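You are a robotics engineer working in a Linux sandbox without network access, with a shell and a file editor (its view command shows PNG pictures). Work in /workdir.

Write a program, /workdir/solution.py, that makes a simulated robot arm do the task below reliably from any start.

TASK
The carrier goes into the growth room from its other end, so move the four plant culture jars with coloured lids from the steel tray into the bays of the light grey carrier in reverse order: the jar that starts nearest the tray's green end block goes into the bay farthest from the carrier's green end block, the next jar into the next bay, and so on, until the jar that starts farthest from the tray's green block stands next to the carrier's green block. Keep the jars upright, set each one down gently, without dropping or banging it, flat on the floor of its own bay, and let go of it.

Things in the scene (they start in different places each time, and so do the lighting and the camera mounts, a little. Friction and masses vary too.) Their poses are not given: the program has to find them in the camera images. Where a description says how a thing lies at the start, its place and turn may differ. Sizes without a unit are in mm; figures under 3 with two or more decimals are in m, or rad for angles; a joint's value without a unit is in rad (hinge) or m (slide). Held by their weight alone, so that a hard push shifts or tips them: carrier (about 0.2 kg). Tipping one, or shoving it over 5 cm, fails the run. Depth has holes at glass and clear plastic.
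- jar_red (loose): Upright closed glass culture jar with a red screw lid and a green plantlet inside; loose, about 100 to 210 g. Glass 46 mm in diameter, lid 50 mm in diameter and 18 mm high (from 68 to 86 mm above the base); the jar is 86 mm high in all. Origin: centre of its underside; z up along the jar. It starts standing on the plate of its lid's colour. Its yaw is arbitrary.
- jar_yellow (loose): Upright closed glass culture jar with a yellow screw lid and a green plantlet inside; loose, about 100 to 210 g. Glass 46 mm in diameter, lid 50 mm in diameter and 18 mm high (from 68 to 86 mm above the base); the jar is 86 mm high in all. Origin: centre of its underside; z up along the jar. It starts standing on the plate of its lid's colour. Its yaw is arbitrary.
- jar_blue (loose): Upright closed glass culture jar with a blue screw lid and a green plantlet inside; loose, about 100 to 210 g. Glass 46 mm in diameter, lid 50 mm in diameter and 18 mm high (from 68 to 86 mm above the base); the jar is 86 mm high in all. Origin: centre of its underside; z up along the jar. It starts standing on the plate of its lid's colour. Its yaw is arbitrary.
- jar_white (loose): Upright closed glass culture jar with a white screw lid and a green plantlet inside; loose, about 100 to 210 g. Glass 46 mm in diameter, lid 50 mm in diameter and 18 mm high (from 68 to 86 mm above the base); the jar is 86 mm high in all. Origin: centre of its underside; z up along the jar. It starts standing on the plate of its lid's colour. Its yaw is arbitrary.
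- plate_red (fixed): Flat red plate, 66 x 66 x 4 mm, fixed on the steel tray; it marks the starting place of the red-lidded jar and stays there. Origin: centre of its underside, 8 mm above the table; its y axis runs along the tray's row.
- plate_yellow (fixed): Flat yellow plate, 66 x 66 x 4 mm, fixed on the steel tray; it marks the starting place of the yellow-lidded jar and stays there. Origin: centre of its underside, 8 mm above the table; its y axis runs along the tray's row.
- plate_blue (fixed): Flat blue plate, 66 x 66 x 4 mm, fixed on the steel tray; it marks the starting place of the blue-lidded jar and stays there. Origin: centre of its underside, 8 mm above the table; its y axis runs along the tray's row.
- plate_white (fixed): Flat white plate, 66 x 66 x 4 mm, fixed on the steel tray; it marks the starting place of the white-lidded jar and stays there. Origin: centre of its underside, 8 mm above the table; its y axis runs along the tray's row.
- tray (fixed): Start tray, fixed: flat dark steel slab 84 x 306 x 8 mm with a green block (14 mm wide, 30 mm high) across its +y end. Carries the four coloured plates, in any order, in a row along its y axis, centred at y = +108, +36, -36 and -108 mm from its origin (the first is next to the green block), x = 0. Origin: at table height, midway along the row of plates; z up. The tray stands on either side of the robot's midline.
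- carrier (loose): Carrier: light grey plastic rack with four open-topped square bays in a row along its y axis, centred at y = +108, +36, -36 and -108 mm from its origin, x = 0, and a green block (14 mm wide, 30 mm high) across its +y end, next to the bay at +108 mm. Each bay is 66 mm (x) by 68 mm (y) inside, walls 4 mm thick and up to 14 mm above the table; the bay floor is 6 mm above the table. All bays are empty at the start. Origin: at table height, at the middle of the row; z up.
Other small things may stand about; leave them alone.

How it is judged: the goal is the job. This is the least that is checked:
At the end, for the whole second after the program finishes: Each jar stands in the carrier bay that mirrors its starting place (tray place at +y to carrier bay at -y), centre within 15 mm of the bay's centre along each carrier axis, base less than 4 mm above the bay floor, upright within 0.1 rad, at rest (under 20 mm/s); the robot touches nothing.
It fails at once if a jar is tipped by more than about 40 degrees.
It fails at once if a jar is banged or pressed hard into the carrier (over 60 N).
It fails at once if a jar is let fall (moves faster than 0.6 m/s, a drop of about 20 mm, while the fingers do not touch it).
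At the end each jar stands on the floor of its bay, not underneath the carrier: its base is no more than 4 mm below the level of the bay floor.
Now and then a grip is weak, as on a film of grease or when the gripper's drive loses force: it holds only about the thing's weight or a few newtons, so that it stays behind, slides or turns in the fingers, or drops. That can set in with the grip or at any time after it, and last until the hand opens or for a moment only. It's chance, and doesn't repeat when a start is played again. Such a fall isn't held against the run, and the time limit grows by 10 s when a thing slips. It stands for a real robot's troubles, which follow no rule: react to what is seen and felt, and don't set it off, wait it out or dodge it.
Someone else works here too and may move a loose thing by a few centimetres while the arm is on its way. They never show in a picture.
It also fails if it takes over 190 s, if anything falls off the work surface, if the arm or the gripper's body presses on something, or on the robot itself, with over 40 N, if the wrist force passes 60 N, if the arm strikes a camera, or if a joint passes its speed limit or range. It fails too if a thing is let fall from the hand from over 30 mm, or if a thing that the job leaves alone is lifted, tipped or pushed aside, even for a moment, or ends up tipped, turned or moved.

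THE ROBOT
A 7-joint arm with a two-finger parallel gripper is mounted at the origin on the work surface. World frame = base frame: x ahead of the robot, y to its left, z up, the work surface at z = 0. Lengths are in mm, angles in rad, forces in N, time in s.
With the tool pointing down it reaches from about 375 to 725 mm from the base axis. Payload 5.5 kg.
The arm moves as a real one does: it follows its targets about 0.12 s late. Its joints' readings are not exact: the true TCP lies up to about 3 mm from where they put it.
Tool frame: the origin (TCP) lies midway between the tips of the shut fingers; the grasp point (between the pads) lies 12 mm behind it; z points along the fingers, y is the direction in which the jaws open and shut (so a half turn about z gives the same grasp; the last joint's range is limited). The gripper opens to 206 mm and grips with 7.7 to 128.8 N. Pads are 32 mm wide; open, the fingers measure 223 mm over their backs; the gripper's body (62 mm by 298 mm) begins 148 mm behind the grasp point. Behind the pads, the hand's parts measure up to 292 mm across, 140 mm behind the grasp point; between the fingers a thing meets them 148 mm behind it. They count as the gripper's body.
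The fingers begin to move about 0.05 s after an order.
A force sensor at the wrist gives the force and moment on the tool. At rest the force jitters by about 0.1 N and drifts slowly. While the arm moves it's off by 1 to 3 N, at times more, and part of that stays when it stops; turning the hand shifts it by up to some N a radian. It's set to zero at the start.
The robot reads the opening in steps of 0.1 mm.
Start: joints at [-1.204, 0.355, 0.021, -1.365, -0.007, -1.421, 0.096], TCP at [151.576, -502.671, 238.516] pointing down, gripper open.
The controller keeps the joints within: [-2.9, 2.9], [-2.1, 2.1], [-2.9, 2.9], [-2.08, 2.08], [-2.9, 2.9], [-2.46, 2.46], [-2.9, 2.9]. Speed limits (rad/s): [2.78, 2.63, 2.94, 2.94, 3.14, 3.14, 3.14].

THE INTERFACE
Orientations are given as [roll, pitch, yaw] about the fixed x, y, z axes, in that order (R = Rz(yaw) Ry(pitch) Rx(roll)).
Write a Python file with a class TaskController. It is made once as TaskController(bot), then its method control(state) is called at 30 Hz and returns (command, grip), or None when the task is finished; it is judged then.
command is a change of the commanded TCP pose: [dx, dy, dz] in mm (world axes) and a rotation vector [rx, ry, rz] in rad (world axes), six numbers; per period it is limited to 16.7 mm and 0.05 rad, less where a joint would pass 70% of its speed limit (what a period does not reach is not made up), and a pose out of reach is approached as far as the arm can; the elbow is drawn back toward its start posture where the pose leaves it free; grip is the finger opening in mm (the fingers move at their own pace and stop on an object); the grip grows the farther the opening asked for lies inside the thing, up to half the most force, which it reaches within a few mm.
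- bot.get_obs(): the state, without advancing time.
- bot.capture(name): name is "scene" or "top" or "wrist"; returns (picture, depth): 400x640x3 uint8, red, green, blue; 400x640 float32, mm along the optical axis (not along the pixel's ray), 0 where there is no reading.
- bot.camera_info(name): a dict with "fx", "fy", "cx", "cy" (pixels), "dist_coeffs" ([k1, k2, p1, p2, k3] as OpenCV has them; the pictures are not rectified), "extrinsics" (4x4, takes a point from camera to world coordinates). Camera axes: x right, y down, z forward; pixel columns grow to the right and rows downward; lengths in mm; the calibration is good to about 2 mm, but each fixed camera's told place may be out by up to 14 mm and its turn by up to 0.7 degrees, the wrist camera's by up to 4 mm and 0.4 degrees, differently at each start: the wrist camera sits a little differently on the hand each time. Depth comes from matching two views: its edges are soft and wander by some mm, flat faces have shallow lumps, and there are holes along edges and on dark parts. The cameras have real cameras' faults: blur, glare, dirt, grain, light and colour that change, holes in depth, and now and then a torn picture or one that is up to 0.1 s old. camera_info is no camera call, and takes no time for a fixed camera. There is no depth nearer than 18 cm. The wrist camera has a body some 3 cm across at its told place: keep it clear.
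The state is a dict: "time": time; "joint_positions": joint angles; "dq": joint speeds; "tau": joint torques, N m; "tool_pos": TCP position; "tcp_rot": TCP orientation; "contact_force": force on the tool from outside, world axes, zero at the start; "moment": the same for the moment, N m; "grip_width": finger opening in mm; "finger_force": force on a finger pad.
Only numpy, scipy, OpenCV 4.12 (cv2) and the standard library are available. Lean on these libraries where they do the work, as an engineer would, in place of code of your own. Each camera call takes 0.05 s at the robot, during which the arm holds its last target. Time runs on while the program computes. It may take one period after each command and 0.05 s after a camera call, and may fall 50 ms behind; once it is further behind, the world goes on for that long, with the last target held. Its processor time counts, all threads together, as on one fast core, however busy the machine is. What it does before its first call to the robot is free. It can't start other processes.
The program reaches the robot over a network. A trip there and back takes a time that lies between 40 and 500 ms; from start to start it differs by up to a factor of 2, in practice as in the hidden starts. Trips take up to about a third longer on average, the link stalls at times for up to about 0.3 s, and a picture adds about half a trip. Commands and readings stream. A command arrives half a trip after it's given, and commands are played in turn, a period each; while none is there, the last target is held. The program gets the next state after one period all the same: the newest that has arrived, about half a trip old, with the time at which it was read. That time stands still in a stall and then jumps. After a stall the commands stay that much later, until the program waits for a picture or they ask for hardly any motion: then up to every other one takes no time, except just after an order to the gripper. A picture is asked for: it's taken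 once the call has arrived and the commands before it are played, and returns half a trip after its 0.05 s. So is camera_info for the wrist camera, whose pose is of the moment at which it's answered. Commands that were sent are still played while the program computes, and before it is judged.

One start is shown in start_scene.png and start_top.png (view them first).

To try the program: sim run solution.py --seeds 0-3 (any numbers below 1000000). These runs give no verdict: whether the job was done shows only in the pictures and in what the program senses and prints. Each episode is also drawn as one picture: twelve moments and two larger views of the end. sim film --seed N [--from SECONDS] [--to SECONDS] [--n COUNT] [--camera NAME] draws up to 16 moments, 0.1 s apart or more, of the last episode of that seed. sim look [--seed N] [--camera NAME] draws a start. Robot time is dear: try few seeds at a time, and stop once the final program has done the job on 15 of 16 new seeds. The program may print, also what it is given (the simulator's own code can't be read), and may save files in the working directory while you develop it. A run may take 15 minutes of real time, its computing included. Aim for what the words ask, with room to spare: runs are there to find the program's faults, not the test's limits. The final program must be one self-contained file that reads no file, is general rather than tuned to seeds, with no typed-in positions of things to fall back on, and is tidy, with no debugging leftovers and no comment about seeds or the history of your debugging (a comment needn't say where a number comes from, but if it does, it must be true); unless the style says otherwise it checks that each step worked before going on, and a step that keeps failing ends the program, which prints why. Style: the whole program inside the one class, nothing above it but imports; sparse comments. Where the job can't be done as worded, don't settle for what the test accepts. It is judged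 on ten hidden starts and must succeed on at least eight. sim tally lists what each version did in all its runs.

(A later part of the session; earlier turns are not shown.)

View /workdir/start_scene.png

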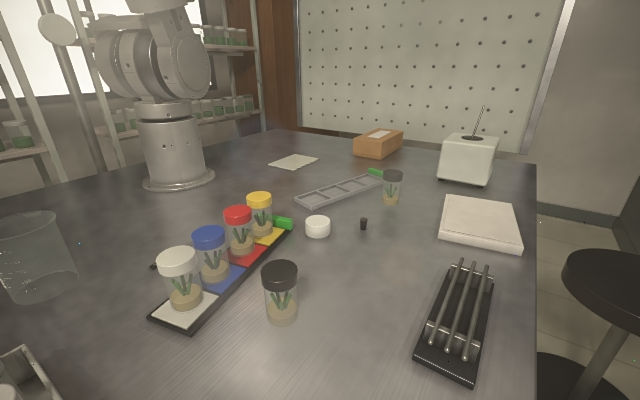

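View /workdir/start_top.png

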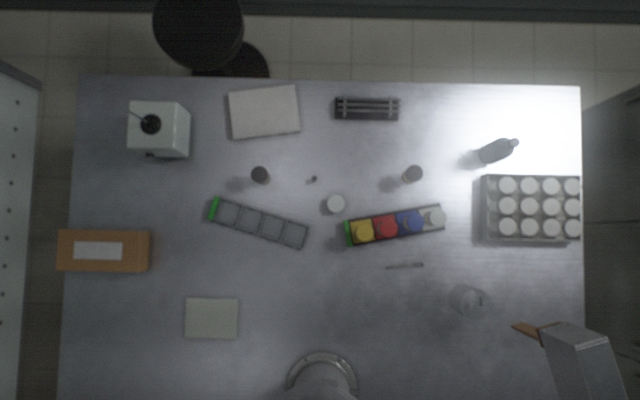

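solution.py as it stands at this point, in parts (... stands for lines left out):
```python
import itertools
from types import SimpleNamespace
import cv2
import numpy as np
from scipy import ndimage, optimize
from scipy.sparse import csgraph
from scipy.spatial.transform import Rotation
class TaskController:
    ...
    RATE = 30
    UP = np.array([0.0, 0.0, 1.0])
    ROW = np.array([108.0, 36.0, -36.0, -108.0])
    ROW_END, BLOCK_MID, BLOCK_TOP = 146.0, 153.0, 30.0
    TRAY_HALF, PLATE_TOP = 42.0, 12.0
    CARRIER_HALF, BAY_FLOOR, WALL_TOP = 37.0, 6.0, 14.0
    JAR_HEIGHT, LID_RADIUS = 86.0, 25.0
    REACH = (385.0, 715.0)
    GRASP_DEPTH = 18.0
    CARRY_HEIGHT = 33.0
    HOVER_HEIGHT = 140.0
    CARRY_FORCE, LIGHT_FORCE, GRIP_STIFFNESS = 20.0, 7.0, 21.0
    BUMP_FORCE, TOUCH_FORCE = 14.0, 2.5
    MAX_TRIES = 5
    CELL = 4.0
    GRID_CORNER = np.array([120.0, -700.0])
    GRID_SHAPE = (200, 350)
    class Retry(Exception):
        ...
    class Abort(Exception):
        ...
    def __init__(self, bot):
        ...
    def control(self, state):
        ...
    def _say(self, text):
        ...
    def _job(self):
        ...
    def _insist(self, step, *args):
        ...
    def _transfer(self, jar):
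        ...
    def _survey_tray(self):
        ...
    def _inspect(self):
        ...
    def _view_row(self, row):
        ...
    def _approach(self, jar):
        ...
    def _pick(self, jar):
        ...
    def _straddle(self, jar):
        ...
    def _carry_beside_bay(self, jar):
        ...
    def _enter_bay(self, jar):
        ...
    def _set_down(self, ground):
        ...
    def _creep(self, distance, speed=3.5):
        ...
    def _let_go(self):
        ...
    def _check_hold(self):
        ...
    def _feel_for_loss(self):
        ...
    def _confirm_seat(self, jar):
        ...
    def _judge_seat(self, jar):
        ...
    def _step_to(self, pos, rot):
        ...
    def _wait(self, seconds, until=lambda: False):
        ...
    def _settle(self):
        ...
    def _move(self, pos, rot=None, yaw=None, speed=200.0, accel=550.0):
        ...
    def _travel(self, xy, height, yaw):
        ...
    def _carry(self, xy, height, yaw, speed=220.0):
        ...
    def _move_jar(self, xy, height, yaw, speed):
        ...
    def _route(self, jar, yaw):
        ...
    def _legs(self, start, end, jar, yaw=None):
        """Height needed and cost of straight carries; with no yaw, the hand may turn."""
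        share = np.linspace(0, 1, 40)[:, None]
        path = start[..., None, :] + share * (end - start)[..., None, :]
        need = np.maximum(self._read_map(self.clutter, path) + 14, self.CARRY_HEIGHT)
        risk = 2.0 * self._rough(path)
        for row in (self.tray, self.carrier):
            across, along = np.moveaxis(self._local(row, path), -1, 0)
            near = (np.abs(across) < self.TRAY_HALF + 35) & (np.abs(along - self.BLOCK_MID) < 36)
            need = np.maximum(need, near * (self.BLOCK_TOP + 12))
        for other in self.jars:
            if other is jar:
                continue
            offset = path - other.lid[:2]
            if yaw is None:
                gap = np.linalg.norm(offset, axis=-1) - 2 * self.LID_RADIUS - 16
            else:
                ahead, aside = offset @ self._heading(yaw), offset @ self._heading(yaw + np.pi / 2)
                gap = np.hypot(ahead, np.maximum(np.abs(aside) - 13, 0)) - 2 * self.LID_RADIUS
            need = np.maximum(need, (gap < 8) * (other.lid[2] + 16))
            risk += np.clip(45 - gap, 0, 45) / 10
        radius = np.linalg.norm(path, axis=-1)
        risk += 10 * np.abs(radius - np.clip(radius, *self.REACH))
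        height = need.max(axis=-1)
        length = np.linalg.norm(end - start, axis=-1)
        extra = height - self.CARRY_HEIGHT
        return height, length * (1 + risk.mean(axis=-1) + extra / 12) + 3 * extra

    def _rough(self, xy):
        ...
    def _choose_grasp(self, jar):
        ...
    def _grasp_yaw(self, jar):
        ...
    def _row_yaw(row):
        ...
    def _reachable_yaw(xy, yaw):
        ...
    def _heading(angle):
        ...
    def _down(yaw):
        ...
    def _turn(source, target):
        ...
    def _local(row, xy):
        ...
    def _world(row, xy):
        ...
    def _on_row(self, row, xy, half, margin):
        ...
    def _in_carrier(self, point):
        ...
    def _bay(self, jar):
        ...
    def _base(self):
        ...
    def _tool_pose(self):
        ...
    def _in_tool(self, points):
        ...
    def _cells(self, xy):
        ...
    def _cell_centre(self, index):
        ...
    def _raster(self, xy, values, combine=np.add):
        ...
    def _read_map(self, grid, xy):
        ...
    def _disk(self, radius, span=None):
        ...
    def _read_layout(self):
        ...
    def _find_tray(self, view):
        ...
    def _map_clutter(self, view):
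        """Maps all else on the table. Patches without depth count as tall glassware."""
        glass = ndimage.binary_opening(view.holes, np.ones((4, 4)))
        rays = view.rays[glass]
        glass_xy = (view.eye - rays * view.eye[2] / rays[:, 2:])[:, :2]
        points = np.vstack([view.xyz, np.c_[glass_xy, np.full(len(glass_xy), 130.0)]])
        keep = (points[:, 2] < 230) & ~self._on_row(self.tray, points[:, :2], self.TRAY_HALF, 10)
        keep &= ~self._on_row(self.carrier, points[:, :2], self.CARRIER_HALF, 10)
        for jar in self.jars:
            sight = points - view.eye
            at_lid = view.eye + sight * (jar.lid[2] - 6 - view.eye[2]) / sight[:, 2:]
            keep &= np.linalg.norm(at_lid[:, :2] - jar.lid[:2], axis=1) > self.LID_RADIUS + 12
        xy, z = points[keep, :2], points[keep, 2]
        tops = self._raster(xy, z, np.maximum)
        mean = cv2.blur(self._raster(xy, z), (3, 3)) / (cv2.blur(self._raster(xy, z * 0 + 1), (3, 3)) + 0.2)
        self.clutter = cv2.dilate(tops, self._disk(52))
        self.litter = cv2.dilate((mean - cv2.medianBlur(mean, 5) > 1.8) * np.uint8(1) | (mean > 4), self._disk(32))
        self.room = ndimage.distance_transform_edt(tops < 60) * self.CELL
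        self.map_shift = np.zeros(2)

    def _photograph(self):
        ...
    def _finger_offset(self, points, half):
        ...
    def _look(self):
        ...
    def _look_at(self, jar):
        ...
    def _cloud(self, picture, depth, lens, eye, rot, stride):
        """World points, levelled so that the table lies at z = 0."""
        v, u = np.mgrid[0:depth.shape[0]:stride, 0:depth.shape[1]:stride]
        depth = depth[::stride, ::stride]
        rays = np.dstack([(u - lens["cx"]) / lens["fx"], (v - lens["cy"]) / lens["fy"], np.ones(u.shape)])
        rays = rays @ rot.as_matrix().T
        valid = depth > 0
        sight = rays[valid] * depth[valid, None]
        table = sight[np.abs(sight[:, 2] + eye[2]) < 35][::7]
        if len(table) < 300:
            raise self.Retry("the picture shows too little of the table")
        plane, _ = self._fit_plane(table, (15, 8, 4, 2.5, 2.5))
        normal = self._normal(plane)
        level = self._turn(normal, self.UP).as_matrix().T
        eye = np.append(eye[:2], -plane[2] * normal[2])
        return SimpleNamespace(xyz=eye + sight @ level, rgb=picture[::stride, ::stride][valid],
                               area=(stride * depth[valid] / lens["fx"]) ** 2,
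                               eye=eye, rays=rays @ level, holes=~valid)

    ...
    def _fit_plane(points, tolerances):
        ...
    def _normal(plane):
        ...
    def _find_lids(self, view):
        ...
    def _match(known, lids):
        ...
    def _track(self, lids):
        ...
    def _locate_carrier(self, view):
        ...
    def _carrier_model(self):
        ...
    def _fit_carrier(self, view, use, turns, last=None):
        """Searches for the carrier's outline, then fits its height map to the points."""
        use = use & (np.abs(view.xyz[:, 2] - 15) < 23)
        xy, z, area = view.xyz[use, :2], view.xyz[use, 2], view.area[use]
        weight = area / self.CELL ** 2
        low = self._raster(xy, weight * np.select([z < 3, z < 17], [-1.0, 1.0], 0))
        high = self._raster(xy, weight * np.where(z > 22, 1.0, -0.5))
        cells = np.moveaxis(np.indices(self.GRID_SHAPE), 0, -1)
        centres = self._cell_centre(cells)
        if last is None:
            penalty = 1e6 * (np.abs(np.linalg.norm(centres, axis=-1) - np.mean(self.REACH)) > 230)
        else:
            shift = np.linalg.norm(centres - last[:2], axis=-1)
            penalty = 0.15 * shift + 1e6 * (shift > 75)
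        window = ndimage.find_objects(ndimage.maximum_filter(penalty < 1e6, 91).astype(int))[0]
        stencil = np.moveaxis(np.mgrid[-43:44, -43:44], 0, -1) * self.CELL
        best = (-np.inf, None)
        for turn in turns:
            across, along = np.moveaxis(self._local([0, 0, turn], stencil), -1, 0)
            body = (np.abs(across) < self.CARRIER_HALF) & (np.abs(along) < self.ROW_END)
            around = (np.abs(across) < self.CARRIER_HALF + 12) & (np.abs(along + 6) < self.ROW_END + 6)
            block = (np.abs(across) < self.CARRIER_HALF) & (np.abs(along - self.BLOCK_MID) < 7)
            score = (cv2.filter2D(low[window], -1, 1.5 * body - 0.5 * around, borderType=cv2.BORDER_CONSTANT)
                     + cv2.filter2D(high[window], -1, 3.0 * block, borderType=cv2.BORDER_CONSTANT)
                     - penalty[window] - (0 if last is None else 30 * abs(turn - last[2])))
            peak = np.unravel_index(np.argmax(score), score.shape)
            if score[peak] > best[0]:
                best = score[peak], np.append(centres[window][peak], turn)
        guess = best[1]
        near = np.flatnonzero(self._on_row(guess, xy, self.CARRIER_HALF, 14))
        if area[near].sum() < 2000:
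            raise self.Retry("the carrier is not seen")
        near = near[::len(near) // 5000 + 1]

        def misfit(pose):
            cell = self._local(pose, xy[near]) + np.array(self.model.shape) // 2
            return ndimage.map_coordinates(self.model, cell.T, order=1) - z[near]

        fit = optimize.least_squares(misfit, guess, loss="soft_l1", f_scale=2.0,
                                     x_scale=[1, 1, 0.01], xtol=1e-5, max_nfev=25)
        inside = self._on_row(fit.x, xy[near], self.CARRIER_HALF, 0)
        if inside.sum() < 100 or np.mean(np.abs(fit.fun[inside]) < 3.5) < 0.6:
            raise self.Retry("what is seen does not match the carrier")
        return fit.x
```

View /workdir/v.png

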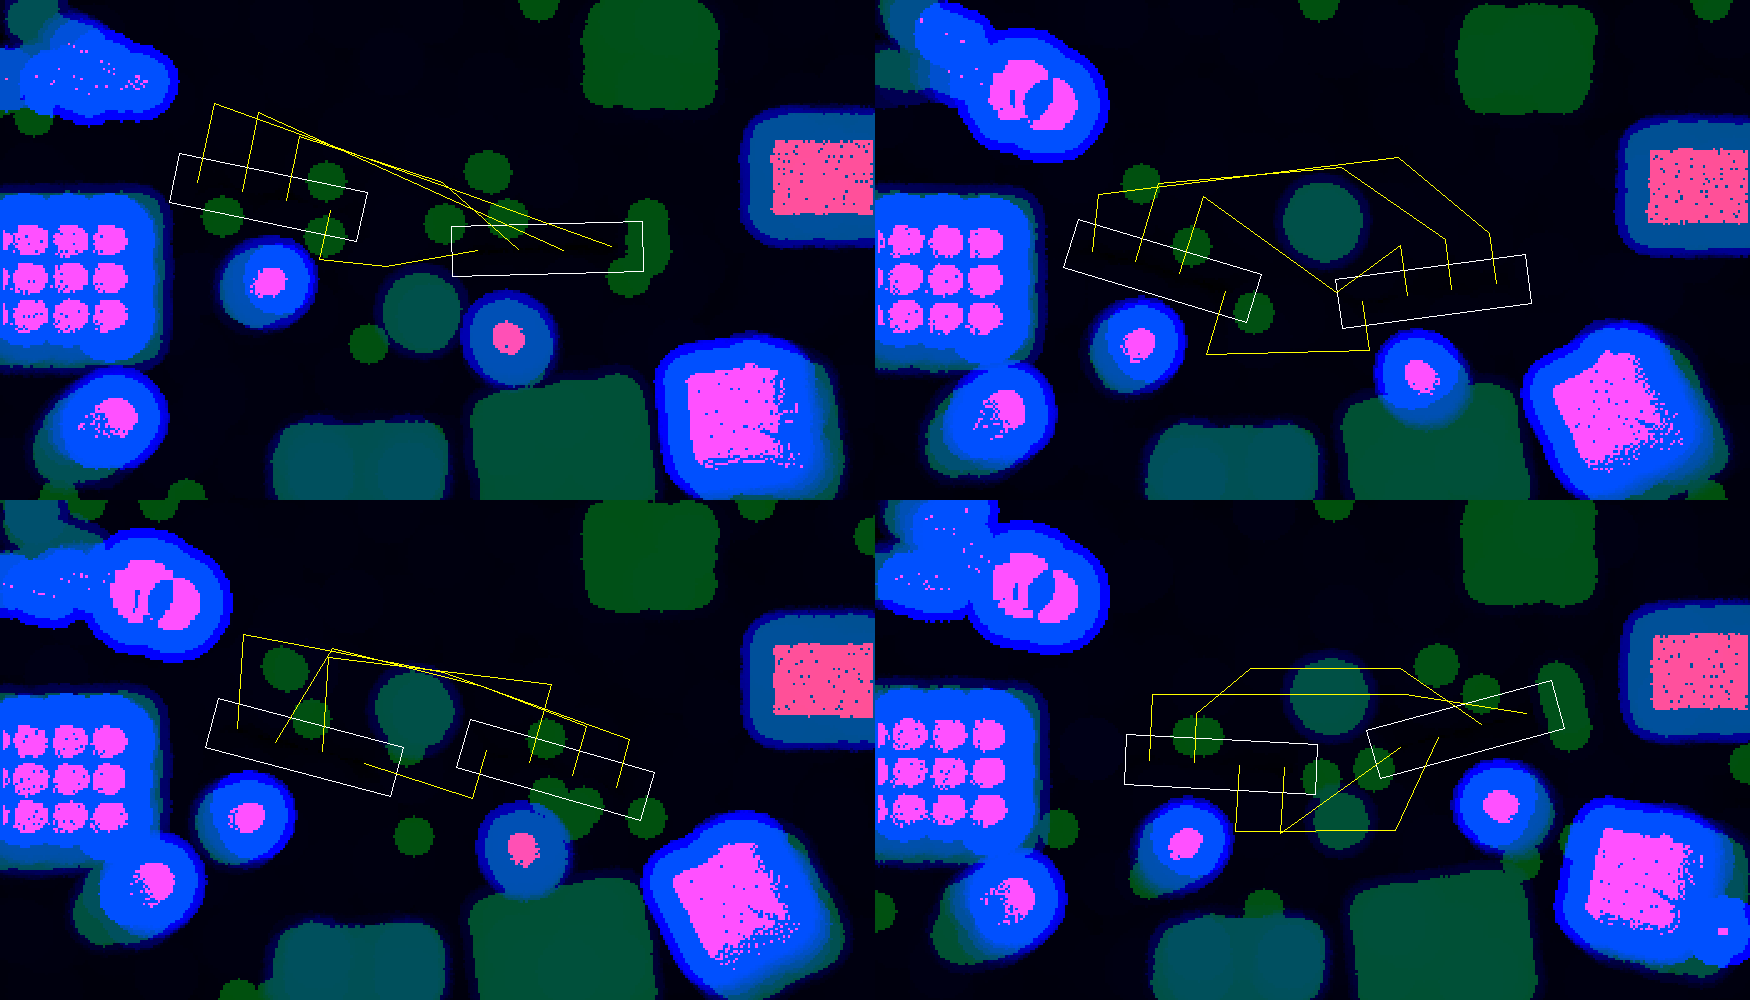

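```bash
cd /workdir; python3 - <<'E'
s=open('solution.py').read()
a=s.index("        guess = best[1]\n")
s=s[:a]+'''        return best[1]

    def _refine_carrier(self, guess, xy, z, area):
        strip = np.abs(self._local(guess, xy)) < [self.CARRIER_HALF + 14, self.ROW_END + 50]
        near = np.flatnonzero(strip.all(axis=1))
        if area[near].sum() < 2000:
            raise self.Retry("the carrier is not seen")
        near = near[::len(near) // 5000 + 1]
        xy, z = xy[near], z[near]

        def misfit(pose):
            cell = self._local(pose, xy) + np.array(self.model.shape) // 2
            return ndimage.map_coordinates(self.model, cell.T, order=1) - z

        def fit_from(pose):
            return optimize.least_squares(misfit, pose, loss="soft_l1", f_scale=2.0,
                                          x_scale=[1, 1, 0.01], xtol=1e-5, max_nfev=20)

        # With neither end in view, only the cross walls tell the place along the row.
        pose = fit_from(guess).x
        slides = [np.append(self._world(pose, np.array([0, d])), pose[2]) for d in range(-74, 75, 2)]
        fit = fit_from(min(slides, key=lambda p: np.minimum(misfit(p) ** 2, 36).mean()
                           + 0.002 * np.linalg.norm(p[:2] - guess[:2])))
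        inside = self._on_row(fit.x, xy, self.CARRIER_HALF, 0)
        if inside.sum() < 100 or np.mean(np.abs(fit.fun[inside]) < 3.5) < 0.6:
            raise self.Retry("what is seen does not match the carrier")
        return fit.x
'''
s=s.replace('''        xy, z, area = view.xyz[use, :2], view.xyz[use, 2], view.area[use]
        weight''','''        points = view.xyz[use, :2], view.xyz[use, 2], view.area[use]
        return self._refine_carrier(self._search_carrier(*points, turns, last), *points)

    def _search_carrier(self, xy, z, area, turns, last):
        weight''')
s=s.replace('''        self.litter = cv2.dilate((mean - cv2.medianBlur(mean, 5) > 1.8) * np.uint8(1) | (mean > 4), self._disk(32))
''','''        self.litter = cv2.dilate(np.uint8((mean > 5) | (streaks > 0)), self._disk(30))
''')
s=s.replace('''        self.clutter = cv2.dilate(tops''','''        grey = cv2.GaussianBlur(view.picture.mean(axis=2), (0, 0), 0.8)
        dark = (grey < 0.85 * cv2.morphologyEx(grey, cv2.MORPH_CLOSE, np.ones((7, 7))))[~view.holes]
        streaks = self._raster(view.xyz[:, :2], dark & keep[:len(dark)])
        self.clutter = cv2.dilate(tops''')
s=s.replace("eye=eye, rays=rays @ level, holes=~valid)","eye=eye, rays=rays @ level, holes=~valid, picture=picture)")
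s=s.replace("risk = 2.0 * self._rough(path)","risk = 3.0 * self._rough(path)")
open('solution.py','w').write(s)
E
python3 off.py | grep -i -E "carrier|^[01]\.[0-9]"
cat > devtail.py <<'E'

import pickle as _pk, os as _os
_Base=TaskController
class TaskController(_Base):
    def __init__(s,bot):
        super().__init__(bot); s.log=[]; s.shots=[]; s.ph=''; s.prev={}; s.weak=False
    def _stack(s):
        g=s.steps;n=[]
        while g is not None and hasattr(g,'gi_code'):
            n.append(g.gi_code.co_name); g=g.gi_yieldfrom
        return '/'.join(x.strip('_') for x in n[2:])
    def control(s,st):
        try: r=super().control(st)
        except Exception:
            import traceback; print(traceback.format_exc()); r=None
        s.log.append((st,s._stack(),s.pos.copy(),s.grip,s.held is not None))
        w=s.held is not None and st['finger_force']<10 and 'set_down' not in s._stack()
        if w!=s.weak and s.held: print('   ff',round(st['time'],2),round(st['finger_force'],2),round(st['grip_width'],2),s._stack())
        s.weak=w
        if r is None:
            name='d/run_%d_%d.pkl'%tuple(np.round(s.tray[:2]))
            _pk.dump((s.log,s.shots),open(name,'wb'));print(name,'shift',s.map_shift.round(1),'fo',s.finger_offset.round(1))
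        return r
    def _cloud(s,*a):
        s.shots.append((s.state['time'],a[0],a[1].astype('f2'),a[2],a[3],a[4].as_matrix()))
        return super()._cloud(*a)
    def _locate_carrier(s,v):
        old=s.carrier.copy(); super()._locate_carrier(v)
        if np.linalg.norm(old[:2]-s.carrier[:2])>4: print('   carrier moved',round(s.state['time'],1),(s.carrier-old).round(2))
    def _track(s,l):
        old=[j.lid.copy() for j in s.jars]; super()._track(l)
        for o,j in zip(old,s.jars):
            if np.linalg.norm(o-j.lid)>5 or (j.seen and j.axis[2]<1): print('   jar moved',round(s.state['time'],1),j.name,(j.lid-o).round(1),j.lid.round(),j.axis.round(2))
E
cat > dev.sh <<'E'
cat solution.py devtail.py > dev.py; sim run dev.py --seeds $1
E
sh dev.sh 0-1
```

View /workdir/v.png

```text
1.106504132 [518.77 168.95   0.03] [ 434.14 -277.48    6.08] [array([514.28, 279.1 ,  97.4 ]), array([520.17, 202.3 ,  97.23]), array([519.2 , 129.61,  97.44]), array([521.43,  64.78,  97.01])] 14
1.0823503429999999 [ 551.39 -246.76   -0.29] [587.32 187.3    0.13] [array([ 586.63, -139.35,   97.11]), array([ 558.27, -212.21,   96.98]), array([ 538.74, -283.62,   96.85]), array([ 521.93, -351.85,   96.95])] 14
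1.0205702459999997 [ 514.35 -219.99   -0.26] [550.18 182.1    6.01] [array([ 541.41, -116.55,   97.78]), array([ 522.51, -184.4 ,   97.42]), array([ 507.99, -258.71,   96.43]), array([ 485.48, -320.31,   97.6 ])] 13
1.0134899200000005 [489.08 238.48   0.27] [ 542.78 -153.32    6.23] [array([461.88, 341.67,  98.21]), array([478.88, 270.7 ,  98.5 ]), array([499.29, 201.08,  97.59]), array([516.27, 140.46,  98.53])] 15
   carrier [ 427.61 -278.3     6.08] 0.06545268999999987
   carrier [ 428.48 -279.04    6.08] 0.06458727000000053
   carrier [ 428.15 -278.35    6.07] 0.06880505299999928
seed 0: ran (103.02 s, 2.15 s of it while the program computed)
  peaks (forces smoothed over 0.04 s; joint_speed as a share of its limit): {'wrist_N': 16.78, 'joint_speed': 0.33}
  printed:
       carrier moved 20.9 [-3.26  7.29  0.01]
       jar moved 29.4 jar 4 [  0.3  -0.9 -27.4] [560. 295.  92.] [0. 0. 1.]
    [ 29.4 s] jar 4 stands in its bay, 1.5 mm off centre
       jar moved 54.7 jar 3 [ -0.9  -1.4 -26.9] [568. 222.  92.] [0. 0. 1.]
    [ 54.7 s] jar 3 stands in its bay, 0.7 mm off centre
       jar moved 77.8 jar 2 [ -1.2   2.4 -27.4] [578. 151.  92.] [0. 0. 1.]
    [ 77.8 s] jar 2 stands in its bay, 0.4 mm off centre
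       jar moved 99.1 jar 1 [  3.4  -0.  -27.3] [589.  80.  92.] [0. 0. 1.]
    [ 99.1 s] jar 1 stands in its bay, 1.6 mm off centre
    [101.4 s] done: all four jars stand in their bays
    d/run_542_-251.pkl shift [-9.4 -5.7] fo [-3.   1.4  0. ]
seed 1: ran (109.79 s, 2.23 s of it while the program computed)
  peaks (forces smoothed over 0.04 s; joint_speed as a share of its limit): {'wrist_N': 7.0, 'joint_speed': 0.3}
  printed:
       jar moved 29.1 jar 4 [  2.2   0.6 -27.1] [554. -51.  92.] [0. 0. 1.]
    [ 29.1 s] jar 4 stands in its bay, 2.4 mm off centre
       jar moved 52.8 jar 3 [  2.5   0.9 -26.5] [ 549. -125.   92.] [0. 0. 1.]
    [ 52.8 s] jar 3 stands in its bay, 0.7 mm off centre
       jar moved 78.3 jar 2 [ -0.2   0.3 -27.3] [ 544. -197.   92.] [0. 0. 1.]
    [ 78.3 s] jar 2 stands in its bay, 0.3 mm off centre
       jar moved 105.6 jar 1 [ -0.9   0.5 -27.8] [ 540. -268.   92.] [0. 0. 1.]
    [105.6 s] jar 1 stands in its bay, 1.0 mm off centre
    [108.1 s] done: all four jars stand in their bays
    d/run_496_233.pkl shift [ 7.1 -5.3] fo [-1.9 -2.9  0. ]
seed 0 drawn, picture: /workdir/pics/film_7_0.png
seed 1 drawn, picture: /workdir/pics/film_7_1.png
2 run
```

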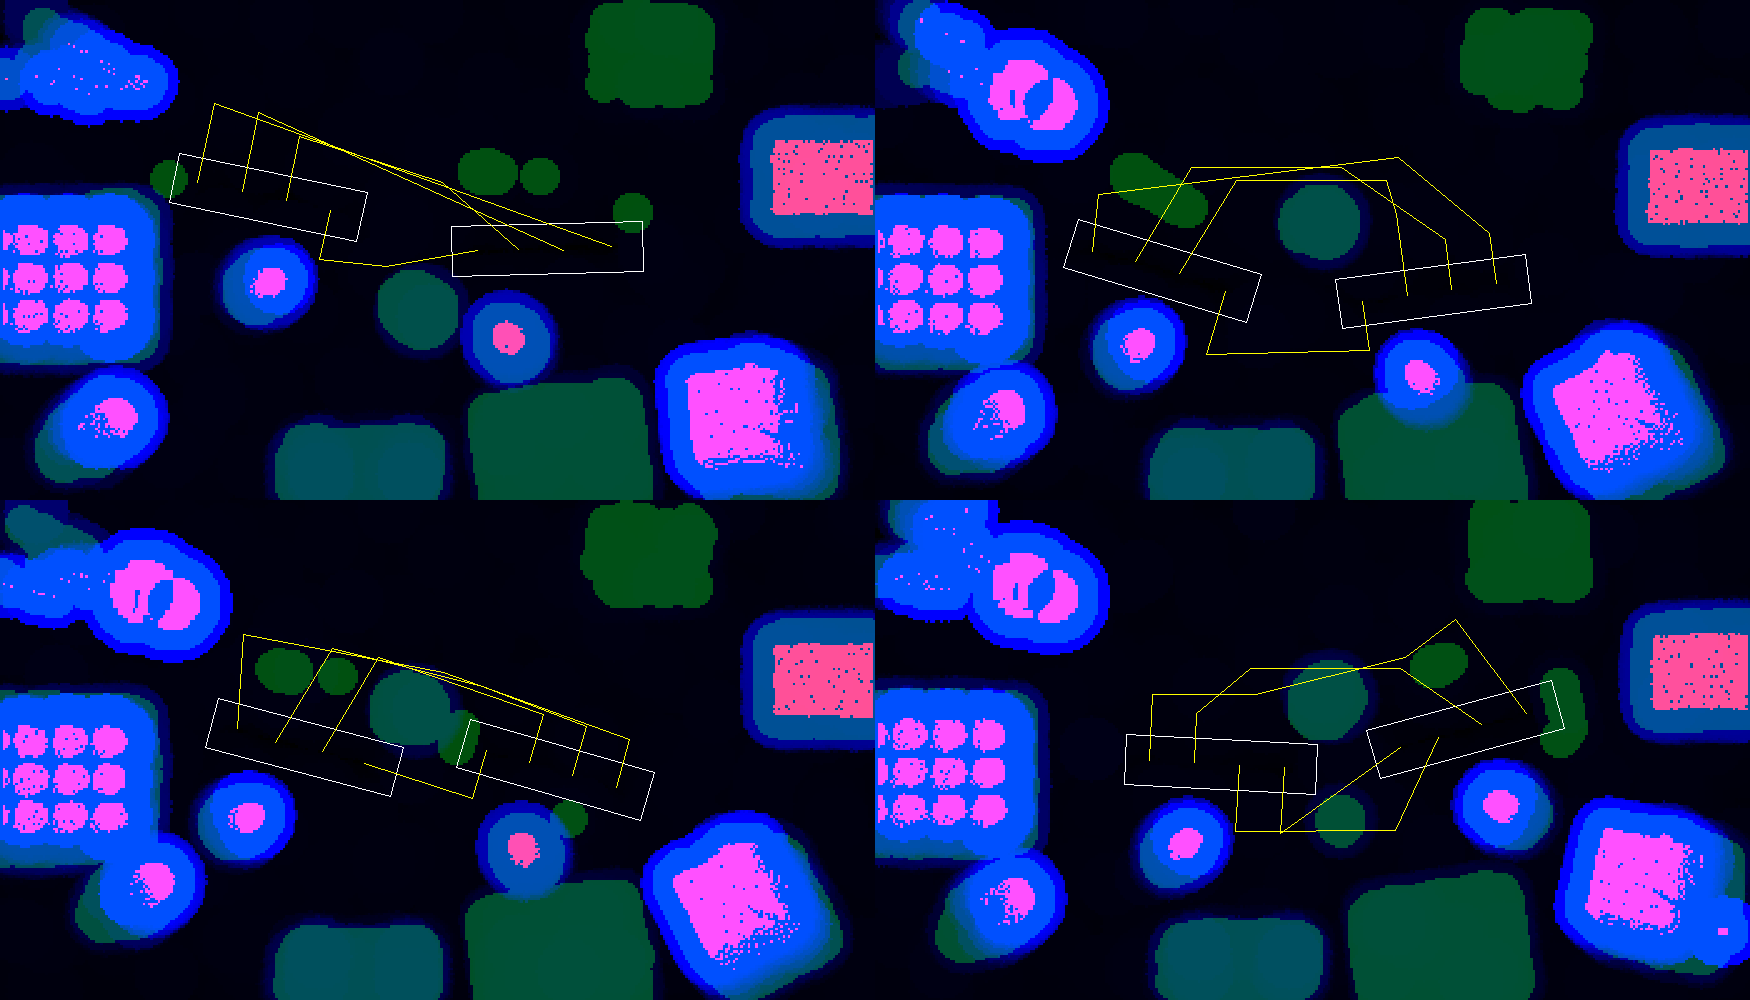

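View /workdir/pics/film_7_0.png

```bash
cd /workdir; cat > lg.py <<'E'
import pickle,sys,numpy as np
np.set_printoptions(precision=1,suppress=True,linewidth=170)
log,shots=pickle.load(open(sys.argv[1],'rb'))
a,b,n=float(sys.argv[2]),float(sys.argv[3]),int(sys.argv[4])
for i,(st,ph,p,g,h) in enumerate(log):
    if a<=st['time']<=b and i%n==0: print('%.2f'%st['time'],p,st['tool_pos'],st['contact_force'],'%.2f %.2f %.2f'%(g,st['grip_width'],st['finger_force']),ph)
E
python3 lg.py d/run_542_-251.pkl 11 30 4
```

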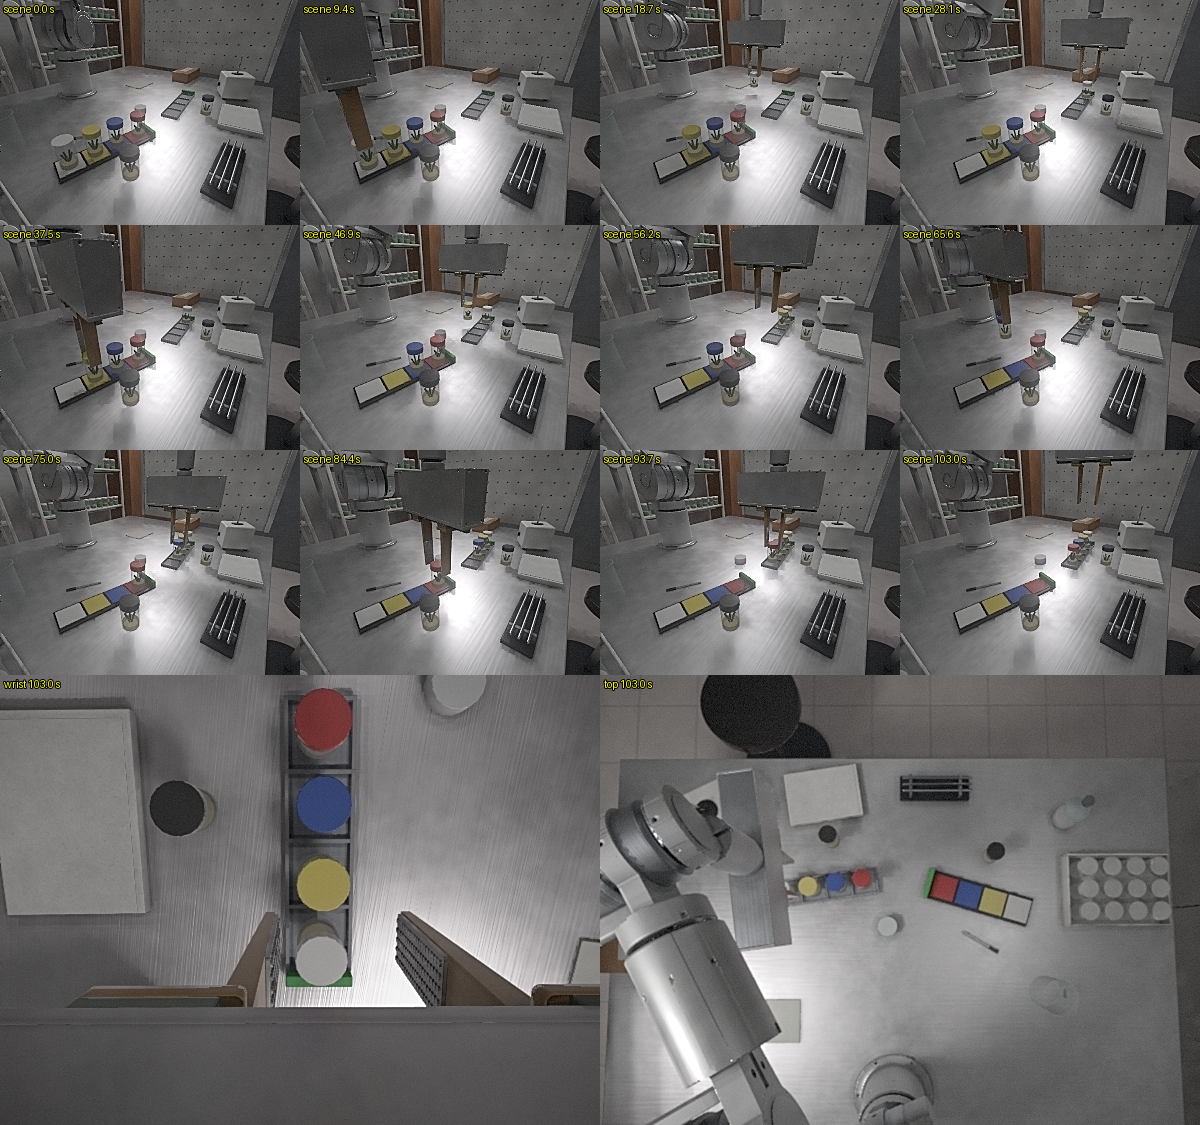

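```text
11.02 [ 511.4 -355.8   80.1] [ 511.3 -356.    80.3] [ 2.1 -0.9  0.1] 48.90 70.12 0.00 transfer/pick/wait
11.16 [ 511.4 -355.8   80.1] [ 511.3 -356.    80.3] [ 1.9 -0.8  0.1] 48.90 50.27 0.00 transfer/pick/wait
11.29 [ 511.4 -355.8   82.1] [ 511.2 -356.1   80.3] [ 1.7 -0.9 -1.3] 48.90 49.54 25.99 transfer/pick/move
11.43 [ 511.4 -355.8   88.6] [ 511.  -356.3   80.3] [ 1.8 -1.1 -1.2] 48.90 49.54 26.09 transfer/pick/move
11.56 [ 511.4 -355.8   96.1] [ 511.2 -355.9   80.3] [ 1.7 -1.  -1. ] 48.90 49.54 26.09 transfer/pick/move
11.69 [ 511.4 -355.8  100.7] [ 511.4 -355.8   80.4] [ 1.3 -0.7 -1.3] 48.90 49.54 26.10 transfer/pick/move
11.82 [ 511.4 -355.8  100.9] [ 510.5 -355.5   83.4] [ 1.4 -0.9 -2.2] 48.90 49.54 26.10 transfer/pick/check_hold/look/photograph/wait
11.95 [ 511.4 -355.8  100.9] [ 511.  -356.3   92.1] [ 2.9 -1.3 -1.6] 48.90 49.54 26.09 transfer/pick/check_hold/look/photograph/wait
12.09 [ 511.4 -355.8  100.9] [ 512.1 -357.2  100.9] [ 2.2 -1.  -0. ] 48.90 49.54 26.09 transfer/pick/check_hold/look/photograph/wait
12.77 [ 509.5 -357.3  100.9] [ 512.4 -356.1  102.1] [ 2.  -0.7 -1.1] 48.90 49.54 26.10 transfer/carry_beside_bay/carry/move_jar/move
12.92 [ 501.6 -363.5  100.9] [ 512.3 -356.2  102.1] [ 2.  -0.7 -1.3] 48.90 49.54 26.10 transfer/carry_beside_bay/carry/move_jar/move
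13.05 [ 489.3 -373.   101. ] [ 512.4 -356.2  102.1] [ 2.  -0.7 -1.2] 48.90 49.54 26.10 transfer/carry_beside_bay/carry/move_jar/move
13.18 [ 474.3 -384.6  101. ] [ 511.1 -356.9  101.7] [ 2.9 -0.3 -0.6] 48.90 49.54 26.09 transfer/carry_beside_bay/carry/move_jar/move
13.31 [ 458.5 -396.9  101. ] [ 502.4 -360.1   99.7] [ 2.  -0.2 -1.6] 48.90 49.54 26.12 transfer/carry_beside_bay/carry/move_jar/move
13.45 [ 443.6 -408.5  101. ] [ 489.4 -370.9  100. ] [ 2.2  0.2 -0.5] 48.90 49.54 26.09 transfer/carry_beside_bay/carry/move_jar/move
13.57 [ 431.3 -418.1  101.1] [ 474.9 -383.6  101.2] [ 2.1 -1.3 -1.4] 48.90 49.54 26.09 transfer/carry_beside_bay/carry/move_jar/move
13.71 [ 423.4 -424.2  101.1] [ 459.1 -396.7  101.7] [ 1.6 -1.2 -1.4] 48.90 49.54 26.09 transfer/carry_beside_bay/carry/move_jar/move
13.84 [ 421.4 -425.7  101.1] [ 444.3 -408.2  101.5] [ 1.2 -1.4 -0.9] 48.90 49.54 26.10 transfer/carry_beside_bay/carry/move_jar/move
13.97 [ 421.2 -423.4  101.1] [ 432.5 -417.5  101.5] [ 0.7 -1.2 -0.5] 48.90 49.54 26.10 transfer/carry_beside_bay/carry/move_jar/move
14.12 [ 420.8 -418.1  101.1] [ 423.2 -424.9  101.5] [ 1.3 -1.6 -1. ] 48.90 49.54 26.10 transfer/carry_beside_bay/carry/move_jar/move
14.24 [ 420.1 -410.1  101.1] [ 421.1 -426.6  101.5] [ 1.5 -1.3 -1. ] 48.90 49.54 26.09 transfer/carry_beside_bay/carry/move_jar/move
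14.36 [ 419.2 -399.5  101.1] [ 420.8 -425.9  101.4] [ 2.1 -1.4 -1.3] 48.90 49.54 26.09 transfer/carry_beside_bay/carry/move_jar/move
14.50 [ 418.2 -386.4  101.1] [ 419.4 -421.8  101.3] [ 1.8 -1.2 -0.8] 48.90 49.54 26.09 transfer/carry_beside_bay/carry/move_jar/move
14.65 [ 416.9 -371.1  101.1] [ 419.3 -412.3  101.4] [ 1.9 -1.5 -1.4] 48.90 49.54 26.09 transfer/carry_beside_bay/carry/move_jar/move
14.78 [ 415.4 -353.7  101.1] [ 419.2 -401.3  101.5] [ 2.  -1.  -0.7] 48.90 49.54 26.09 transfer/carry_beside_bay/carry/move_jar/move
14.92 [ 413.8 -334.4  101.1] [ 418.6 -389.   101.5] [ 2.  -1.9 -1.7] 48.90 49.54 26.09 transfer/carry_beside_bay/carry/move_jar/move
15.05 [ 412.1 -313.3  101.1] [ 417.1 -373.9  101.5] [ 1.5 -1.8 -0.5] 48.90 49.54 26.09 transfer/carry_beside_bay/carry/move_jar/move
15.18 [ 410.2 -290.6  101.1] [ 415.7 -357.9  101.5] [ 1.8 -0.8 -0.9] 48.90 49.54 26.09 transfer/carry_beside_bay/carry/move_jar/move
15.31 [ 408.2 -266.6  101.1] [ 414.2 -339.1  101.5] [ 1.3 -1.2 -1.7] 48.90 49.54 26.09 transfer/carry_beside_bay/carry/move_jar/move
15.44 [ 406.1 -241.3  101.1] [ 412.4 -318.4  101.5] [ 1.9 -1.1 -1. ] 48.90 49.54 26.09 transfer/carry_beside_bay/carry/move_jar/move
15.57 [ 403.9 -214.9  101.1] [ 410.5 -296.2  101.5] [ 1.7 -1.8 -0.8] 48.90 49.54 26.09 transfer/carry_beside_bay/carry/move_jar/move
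15.71 [ 401.6 -187.7  101.1] [ 408.4 -272.5  101.5] [ 2.5 -0.9 -0.3] 48.90 49.54 26.09 transfer/carry_beside_bay/carry/move_jar/move
15.83 [ 399.3 -159.7  101.1] [ 406.4 -249.1  101.5] [ 1.9 -0.7 -1. ] 48.90 49.54 26.09 transfer/carry_beside_bay/carry/move_jar/move
15.97 [ 396.9 -131.1  101.1] [ 404.  -221.4  101.5] [ 1.6 -0.3 -1.6] 48.90 49.54 26.09 transfer/carry_beside_bay/carry/move_jar/move
16.12 [ 394.5 -102.2  101.1] [ 401.5 -192.7  101.5] [ 2.  -0.7 -0.9] 48.90 49.54 26.09 transfer/carry_beside_bay/carry/move_jar/move
16.25 [392.1 -73.1 101.1] [ 398.6 -165.5  101.6] [ 1.8 -1.4 -1.2] 48.90 49.54 26.09 transfer/carry_beside_bay/carry/move_jar/move
16.38 [389.7 -43.9 101.1] [ 395.5 -139.9  101.6] [ 0.9 -1.6 -1.4] 48.90 49.54 26.09 transfer/carry_beside_bay/carry/move_jar/move
16.52 [387.3 -14.9 101.1] [ 392.9 -108.9  101.6] [ 1.  -0.1 -0.8] 48.90 49.54 26.09 transfer/carry_beside_bay/carry/move_jar/move
16.64 [384.9  13.9 101.1] [390.7 -81.4 101.5] [ 1.2  2.9 -1. ] 48.90 49.54 26.10 transfer/carry_beside_bay/carry/move_jar/move
16.77 [382.5  42.2 101.1] [389.3 -61.3 101.5] [ 1.2 -2.  -1.1] 48.90 49.54 26.09 transfer/carry_beside_bay/carry/move_jar/move
16.91 [380.2  69.8 101.1] [387.2 -34.5 101.4] [ 1.8 -1.  -1.6] 48.90 49.54 26.09 transfer/carry_beside_bay/carry/move_jar/move
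17.02 [378.   96.6 101.1] [384.6  -8.5 101.4] [ 0.8  0.  -0.1] 48.90 49.54 26.09 transfer/carry_beside_bay/carry/move_jar/move
17.18 [375.8 122.5 101.1] [381.9  25.6 101.5] [ 0.7  0.2 -1.4] 48.90 49.54 26.09 transfer/carry_beside_bay/carry/move_jar/move
17.31 [373.8 147.2 101.1] [379.8  51.8 101.5] [ 0.1 -0.3 -1.2] 48.90 49.54 26.08 transfer/carry_beside_bay/carry/move_jar/move
17.43 [371.8 170.5 101.1] [377.1  77.2 101.3] [ 0.8 -0.5 -2.1] 48.90 49.54 26.09 transfer/carry_beside_bay/carry/move_jar/move
17.58 [370.  192.4 101.1] [373.8 106.4 101.9] [ 0.6  0.1 -1.7] 48.90 49.54 26.09 transfer/carry_beside_bay/carry/move_jar/move
17.69 [368.3 212.6 101.1] [373.7 127.7 102.6] [ 0.1  0.4 -1. ] 48.90 49.54 26.09 transfer/carry_beside_bay/carry/move_jar/move
17.84 [366.8 231.  101.1] [372.5 155.4 102.7] [ 1.1  0.4 -1.1] 48.90 49.54 26.10 transfer/carry_beside_bay/carry/move_jar/move
17.98 [365.4 247.4 101.1] [370.4 178.2 102.6] [ 0.1  0.4 -0.7] 48.90 49.54 26.10 transfer/carry_beside_bay/carry/move_jar/move
18.12 [364.2 261.6 101.1] [368.5 200.5 102.7] [ 0.8  0.1 -1.5] 48.90 49.54 26.10 transfer/carry_beside_bay/carry/move_jar/move
18.25 [363.3 273.5 101.1] [367.4 220.3 102.5] [-0.1 -0.5 -1.7] 48.90 49.54 26.09 transfer/carry_beside_bay/carry/move_jar/move
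18.38 [362.5 282.8 101.1] [366.4 238.7 101.8] [ 1.4  0.6 -0.4] 48.90 49.54 26.09 transfer/carry_beside_bay/carry/move_jar/move
18.51 [361.9 289.5 101.1] [365.  252.9 101.4] [ 0.3  0.2 -1.3] 48.90 49.54 26.09 transfer/carry_beside_bay/carry/move_jar/move
18.64 [361.6 293.3 101.1] [363.8 266.2 101.4] [ 0.1  0.5 -1.3] 48.90 49.54 26.09 transfer/carry_beside_bay/carry/move_jar/move
18.78 [361.8 294.1 101.1] [362.4 278.9 101.4] [ 0.7  0.4 -0.8] 48.90 49.54 26.09 transfer/carry_beside_bay/carry/move_jar/move
18.92 [368.3 293.3 101.1] [361.2 288.2 101.3] [ 0.7  0.6 -1.2] 48.90 49.54 26.09 transfer/carry_beside_bay/carry/move_jar/move
19.04 [381.6 291.4 101.1] [361.6 291.8 101.4] [ 0.4 -0.2 -1.3] 48.90 49.54 26.09 transfer/carry_beside_bay/carry/move_jar/move
19.18 [399.5 289.  101.1] [362.7 292.8 101.6] [ 0.4  0.5 -1.2] 48.90 49.54 26.09 transfer/carry_beside_bay/carry/move_jar/move
19.31 [419.9 286.2 101.1] [364.1 292.4 101.6] [-0.9 -0.1 -1.5] 48.90 49.54 26.10 transfer/carry_beside_bay/carry/move_jar/move
19.44 [440.6 283.4 101.1] [371.2 293.3 101.8] [-1.   0.5 -1.5] 48.90 49.54 26.10 transfer/carry_beside_bay/carry/move_jar/move
19.56 [459.4 280.9 101.1] [385.  292.7 101.9] [ 0.2  0.2 -1.2] 48.90 49.54 26.09 transfer/carry_beside_bay/carry/move_jar/move
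19.70 [474.  278.9 101.1] [406.3 288.8 101.6] [ 0.4 -0.5 -1.7] 48.90 49.54 26.09 transfer/carry_beside_bay/carry/move_jar/move
19.85 [482.4 277.7 101.1] [429.5 285.5 101.3] [-0.  -0.6 -1.7] 48.90 49.54 26.09 transfer/carry_beside_bay/carry/move_jar/move
19.97 [483.6 277.6 101.1] [447.  283.4 101.1] [ 0.7 -0.6 -0.9] 48.90 49.54 26.09 transfer/carry_beside_bay/check_hold/look/photograph/wait
20.11 [483.6 277.6 101.1] [465.8 280.8 101. ] [ 1.3 -0.5 -1.3] 48.90 49.54 26.09 transfer/carry_beside_bay/check_hold/look/photograph/wait
20.25 [483.6 277.6 101.1] [479.7 277.4 101.1] [ 1.4 -0.5 -1.4] 48.90 49.54 26.08 transfer/carry_beside_bay/check_hold/look/photograph/wait
20.98 [484.5 277.8 101.1] [484.1 276.7 101.9] [ 0.5  0.  -1.5] 48.90 49.54 26.09 transfer/enter_bay/carry/move_jar/move
21.11 [491.5 279.5 101.1] [483.8 276.8 101.5] [ 0.4 -0.2 -1.2] 48.90 49.54 26.09 transfer/enter_bay/carry/move_jar/move
21.25 [503.3 282.3 101.3] [483.7 276.9 101.4] [ 0.4 -0.1 -1.3] 48.90 49.54 26.09 transfer/enter_bay/carry/move_jar/move
21.38 [517.9 285.8 101.4] [484.1 277.4 101.5] [-0.4 -0.3 -0.9] 48.90 49.54 26.10 transfer/enter_bay/carry/move_jar/move
21.52 [532.9 289.4 101.5] [489.7 280.8 101.8] [-0.7  0.1 -1.4] 48.90 49.54 26.09 transfer/enter_bay/carry/move_jar/move
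21.64 [546.4 292.6 101.7] [499.7 283.4 102. ] [-0.1  0.9 -1.5] 48.90 49.54 26.10 transfer/enter_bay/carry/move_jar/move
21.78 [556.1 294.9 101.8] [514.3 285.1 101.8] [ 0.6  0.5 -1.2] 48.90 49.54 26.09 transfer/enter_bay/carry/move_jar/move
21.92 [559.8 295.8 101.8] [530.1 289.1 101.9] [ 0.5  0.3 -0.2] 48.90 49.54 26.09 transfer/enter_bay/carry/move_jar/move
22.05 [559.8 295.8 101.8] [544.5 292.5 101.9] [ 0.6  0.1 -0.8] 48.90 49.54 26.09 transfer/enter_bay/check_hold/look/photograph/wait
22.18 [559.8 295.8 101.8] [554.8 294.9 101.8] [ 1.1  0.  -1.4] 48.90 49.54 26.09 transfer/enter_bay/check_hold/look/photograph/wait
22.30 [559.8 295.8 101.8] [559.9 296.1 101.7] [ 1.3  0.6 -1.2] 48.90 49.54 26.09 transfer/enter_bay/check_hold/look/photograph/wait
23.01 [558.8 294.5 101.2] [559.9 295.8 101.7] [ 0.5  0.3 -1.2] 48.90 49.54 26.09 transfer/enter_bay/move_jar/move
23.14 [558.7 294.3 100.7] [560.1 295.2 101.8] [ 0.5  0.3 -1.4] 48.90 49.54 26.09 transfer/set_down/move_jar/move
23.27 [558.7 294.3  98.9] [560.3 294.6 101.8] [ 0.3  0.3 -1.4] 48.90 49.54 26.09 transfer/set_down/move_jar/move
23.41 [558.7 294.3  96. ] [559.9 292.6 101.4] [ 0.5  0.  -1.3] 48.90 49.54 26.09 transfer/set_down/move_jar/move
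23.53 [558.7 294.3  92.5] [558.1 290.6 100.5] [ 0.6 -0.1 -1.4] 48.90 49.54 26.08 transfer/set_down/move_jar/move
23.68 [558.7 294.3  88.6] [558.4 292.6  99.7] [-0.3 -0.1 -0.9] 48.90 49.54 26.09 transfer/set_down/move_jar/move
23.81 [558.7 294.3  84.8] [559.2 293.8  98.6] [ 0.6  0.  -1.1] 48.90 49.54 26.09 transfer/set_down/move_jar/move
23.94 [558.7 294.3  81.4] [559.7 294.2  96.6] [ 1.   0.2 -0.6] 48.90 49.54 26.09 transfer/set_down/move_jar/move
24.06 [558.7 294.3  78.8] [559.6 294.2  92.5] [ 0.4 -0.  -1.8] 48.90 49.54 26.10 transfer/set_down/move_jar/move
24.06 [558.7 294.3  77.3] [559.6 294.2  92.5] [ 0.4 -0.  -1.8] 48.90 49.54 26.10 transfer/set_down/move_jar/move
24.33 [558.7 294.3  77.1] [558.4 293.7  82.7] [ 0.5 -0.5 -1.4] 48.90 49.54 26.09 transfer/set_down/settle/wait
24.48 [558.7 294.3  77.1] [558.4 293.6  82.2] [ 0.4 -0.3 -0.7] 48.90 49.54 26.09 transfer/set_down/settle/wait
24.61 [558.7 294.3  77.1] [559.5 294.3  81.8] [ 1.2  0.3 -0.2] 48.90 49.54 26.08 transfer/set_down/settle/wait
24.73 [558.7 294.3  77.1] [559.2 294.1  79.4] [-0.3 -0.1 -1. ] 48.90 49.54 26.09 transfer/set_down/settle/wait
24.86 [558.7 294.3  77.1] [558.5 293.7  77.4] [ 0.5  0.1 -1.6] 49.81 49.54 26.09 transfer/set_down/wait
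25.00 [558.7 294.3  77.1] [558.3 293.7  77.2] [ 0.2  0.1 -1.1] 49.81 49.54 26.09 transfer/set_down/wait
25.13 [558.7 294.3  76.7] [558.2 293.6  77.2] [ 0.4  0.1 -1.3] 49.81 49.54 26.09 transfer/set_down/creep
25.27 [558.7 294.3  76.2] [558.1 293.5  77.3] [ 0.3  0.1 -1.2] 49.81 49.83 3.36 transfer/set_down/creep
25.41 [558.7 294.3  75.7] [558.  293.5  77.2] [ 0.3  0.3 -1.3] 49.81 49.83 3.24 transfer/set_down/creep
25.53 [558.7 294.3  75.3] [558.  293.4  76.6] [ 0.2  0.  -1. ] 49.81 49.83 3.23 transfer/set_down/creep
25.66 [558.7 294.3  74.8] [558.3 293.6  76.2] [ 0.4  0.1 -1.2] 49.81 49.83 3.24 transfer/set_down/creep
25.81 [558.7 294.3  74.3] [558.6 293.8  76. ] [ 0.3 -0.1 -0.8] 49.81 49.83 3.24 transfer/set_down/creep
25.93 [558.7 294.3  73.9] [558.8 293.9  75.7] [ 0.4 -0.1 -0.7] 49.81 49.83 3.24 transfer/set_down/creep
26.07 [558.7 294.3  73.4] [559.  294.   75.4] [ 0.4 -0.2 -0.5] 49.81 49.83 3.24 transfer/set_down/creep
26.21 [558.7 294.3  72.9] [559.2 294.2  75. ] [ 0.4 -0.3 -0.9] 49.81 49.83 3.24 transfer/set_down/creep
26.33 [558.7 294.3  72.5] [559.4 294.3  74.7] [ 0.4 -0.3 -1. ] 49.81 49.83 3.24 transfer/set_down/creep
26.47 [558.7 294.3  72. ] [559.7 294.5  74.4] [ 0.4 -0.3 -1. ] 49.81 49.83 3.24 transfer/set_down/creep
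26.61 [558.7 294.3  71.8] [559.9 294.5  74.2] [-1.3 -0.4  6.6] 68.00 49.83 3.29 transfer/set_down/let_go/wait
26.73 [558.7 294.3  71.8] [560.1 294.6  74.2] [-1.1 -0.7  7.1] 68.00 49.83 3.30 transfer/set_down/let_go/wait
26.87 [558.7 294.3  71.8] [560.2 294.6  73.7] [-0.8 -0.5  6.7] 68.00 49.83 3.33 transfer/set_down/let_go/wait
26.92 [558.7 294.3  71.8] [560.1 294.6  73.5] [ 0.1 -0.4 -0.3] 68.00 50.86 0.00 transfer/set_down/let_go/wait
27.12 [558.7 294.3  72.1] [559.1 294.2  72.3] [ 0.5 -0.2 -0.4] 68.00 67.62 0.00 transfer/set_down/let_go/move
27.27 [558.7 294.3  78. ] [559.  294.   72.2] [ 0.7 -0.  -0.1] 68.00 67.91 0.00 transfer/set_down/let_go/move
27.41 [558.7 294.3  88.8] [558.9 294.   72.2] [ 0.6 -0.2  0. ] 68.00 68.06 0.00 transfer/set_down/let_go/move
27.53 [558.7 294.3 100.5] [558.9 294.   72.2] [ 0.7  0.  -0. ] 68.00 68.06 0.00 transfer/set_down/let_go/move
27.68 [558.7 294.3 109.3] [558.9 294.   72.2] [ 0.6  0.2 -0.2] 68.00 68.06 0.00 transfer/set_down/let_go/move
27.81 [558.7 294.3 111.9] [556.2 292.1  73.6] [ 0.  -0.2 -1.4] 68.00 68.06 0.00 transfer/confirm_seat/travel/move
27.93 [558.5 296.1 113.6] [556.6 291.5  84.5] [-0.4 -0.9 -1. ] 68.00 68.06 0.00 transfer/confirm_seat/travel/move
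28.07 [557.8 302.5 119.3] [559.4 293.7 100.7] [ 1.1 -0.2  1.1] 68.00 68.06 0.00 transfer/confirm_seat/travel/move
28.21 [556.7 311.1 127. ] [558.9 296.6 111.1] [-0.   0.8  0.8] 68.00 68.06 0.00 transfer/confirm_seat/travel/move
28.34 [555.8 319.5 134.4] [558.2 296.2 112.9] [0.6 0.2 0. ] 68.00 68.06 0.00 transfer/confirm_seat/travel/move
28.42 [555.1 324.9 139.3] [557.5 295.5 113. ] [ 0.3 -0.6 -0.2] 68.00 68.06 0.00 transfer/confirm_seat/travel/move
28.42 [555.  325.7 140. ] [557.5 295.5 113. ] [ 0.3 -0.6 -0.2] 68.00 68.06 0.00 transfer/confirm_seat/look_at/look/photograph/wait
28.73 [555.  325.7 140. ] [558.9 308.9 129.1] [ 0.2  0.1 -0.1] 68.00 68.06 0.00 transfer/confirm_seat/look_at/look/photograph/wait
28.86 [555.  325.7 140. ] [558.8 317.5 134.4] [0.7 1.6 0.7] 68.00 68.06 0.00 transfer/confirm_seat/look_at/look/photograph/wait
29.57 [555.  324.6 140. ] [555.9 326.8 141.4] [ 0.5 -0.2 -0.1] 68.00 68.06 0.00 transfer/approach/travel/move
29.70 [554.8 316.1 140. ] [555.3 326.4 140.9] [ 0.8 -0.2 -0.8] 68.00 68.06 0.00 transfer/approach/travel/move
29.83 [554.5 300.  140. ] [554.9 326.1 140.5] [ 0.5  0.2 -0.4] 68.00 68.06 0.00 transfer/approach/travel/move
29.96 [554.  277.3 140. ] [554.1 325.6 139.9] [1.1 0.7 0.4] 68.00 68.06 0.00 transfer/approach/travel/move
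```

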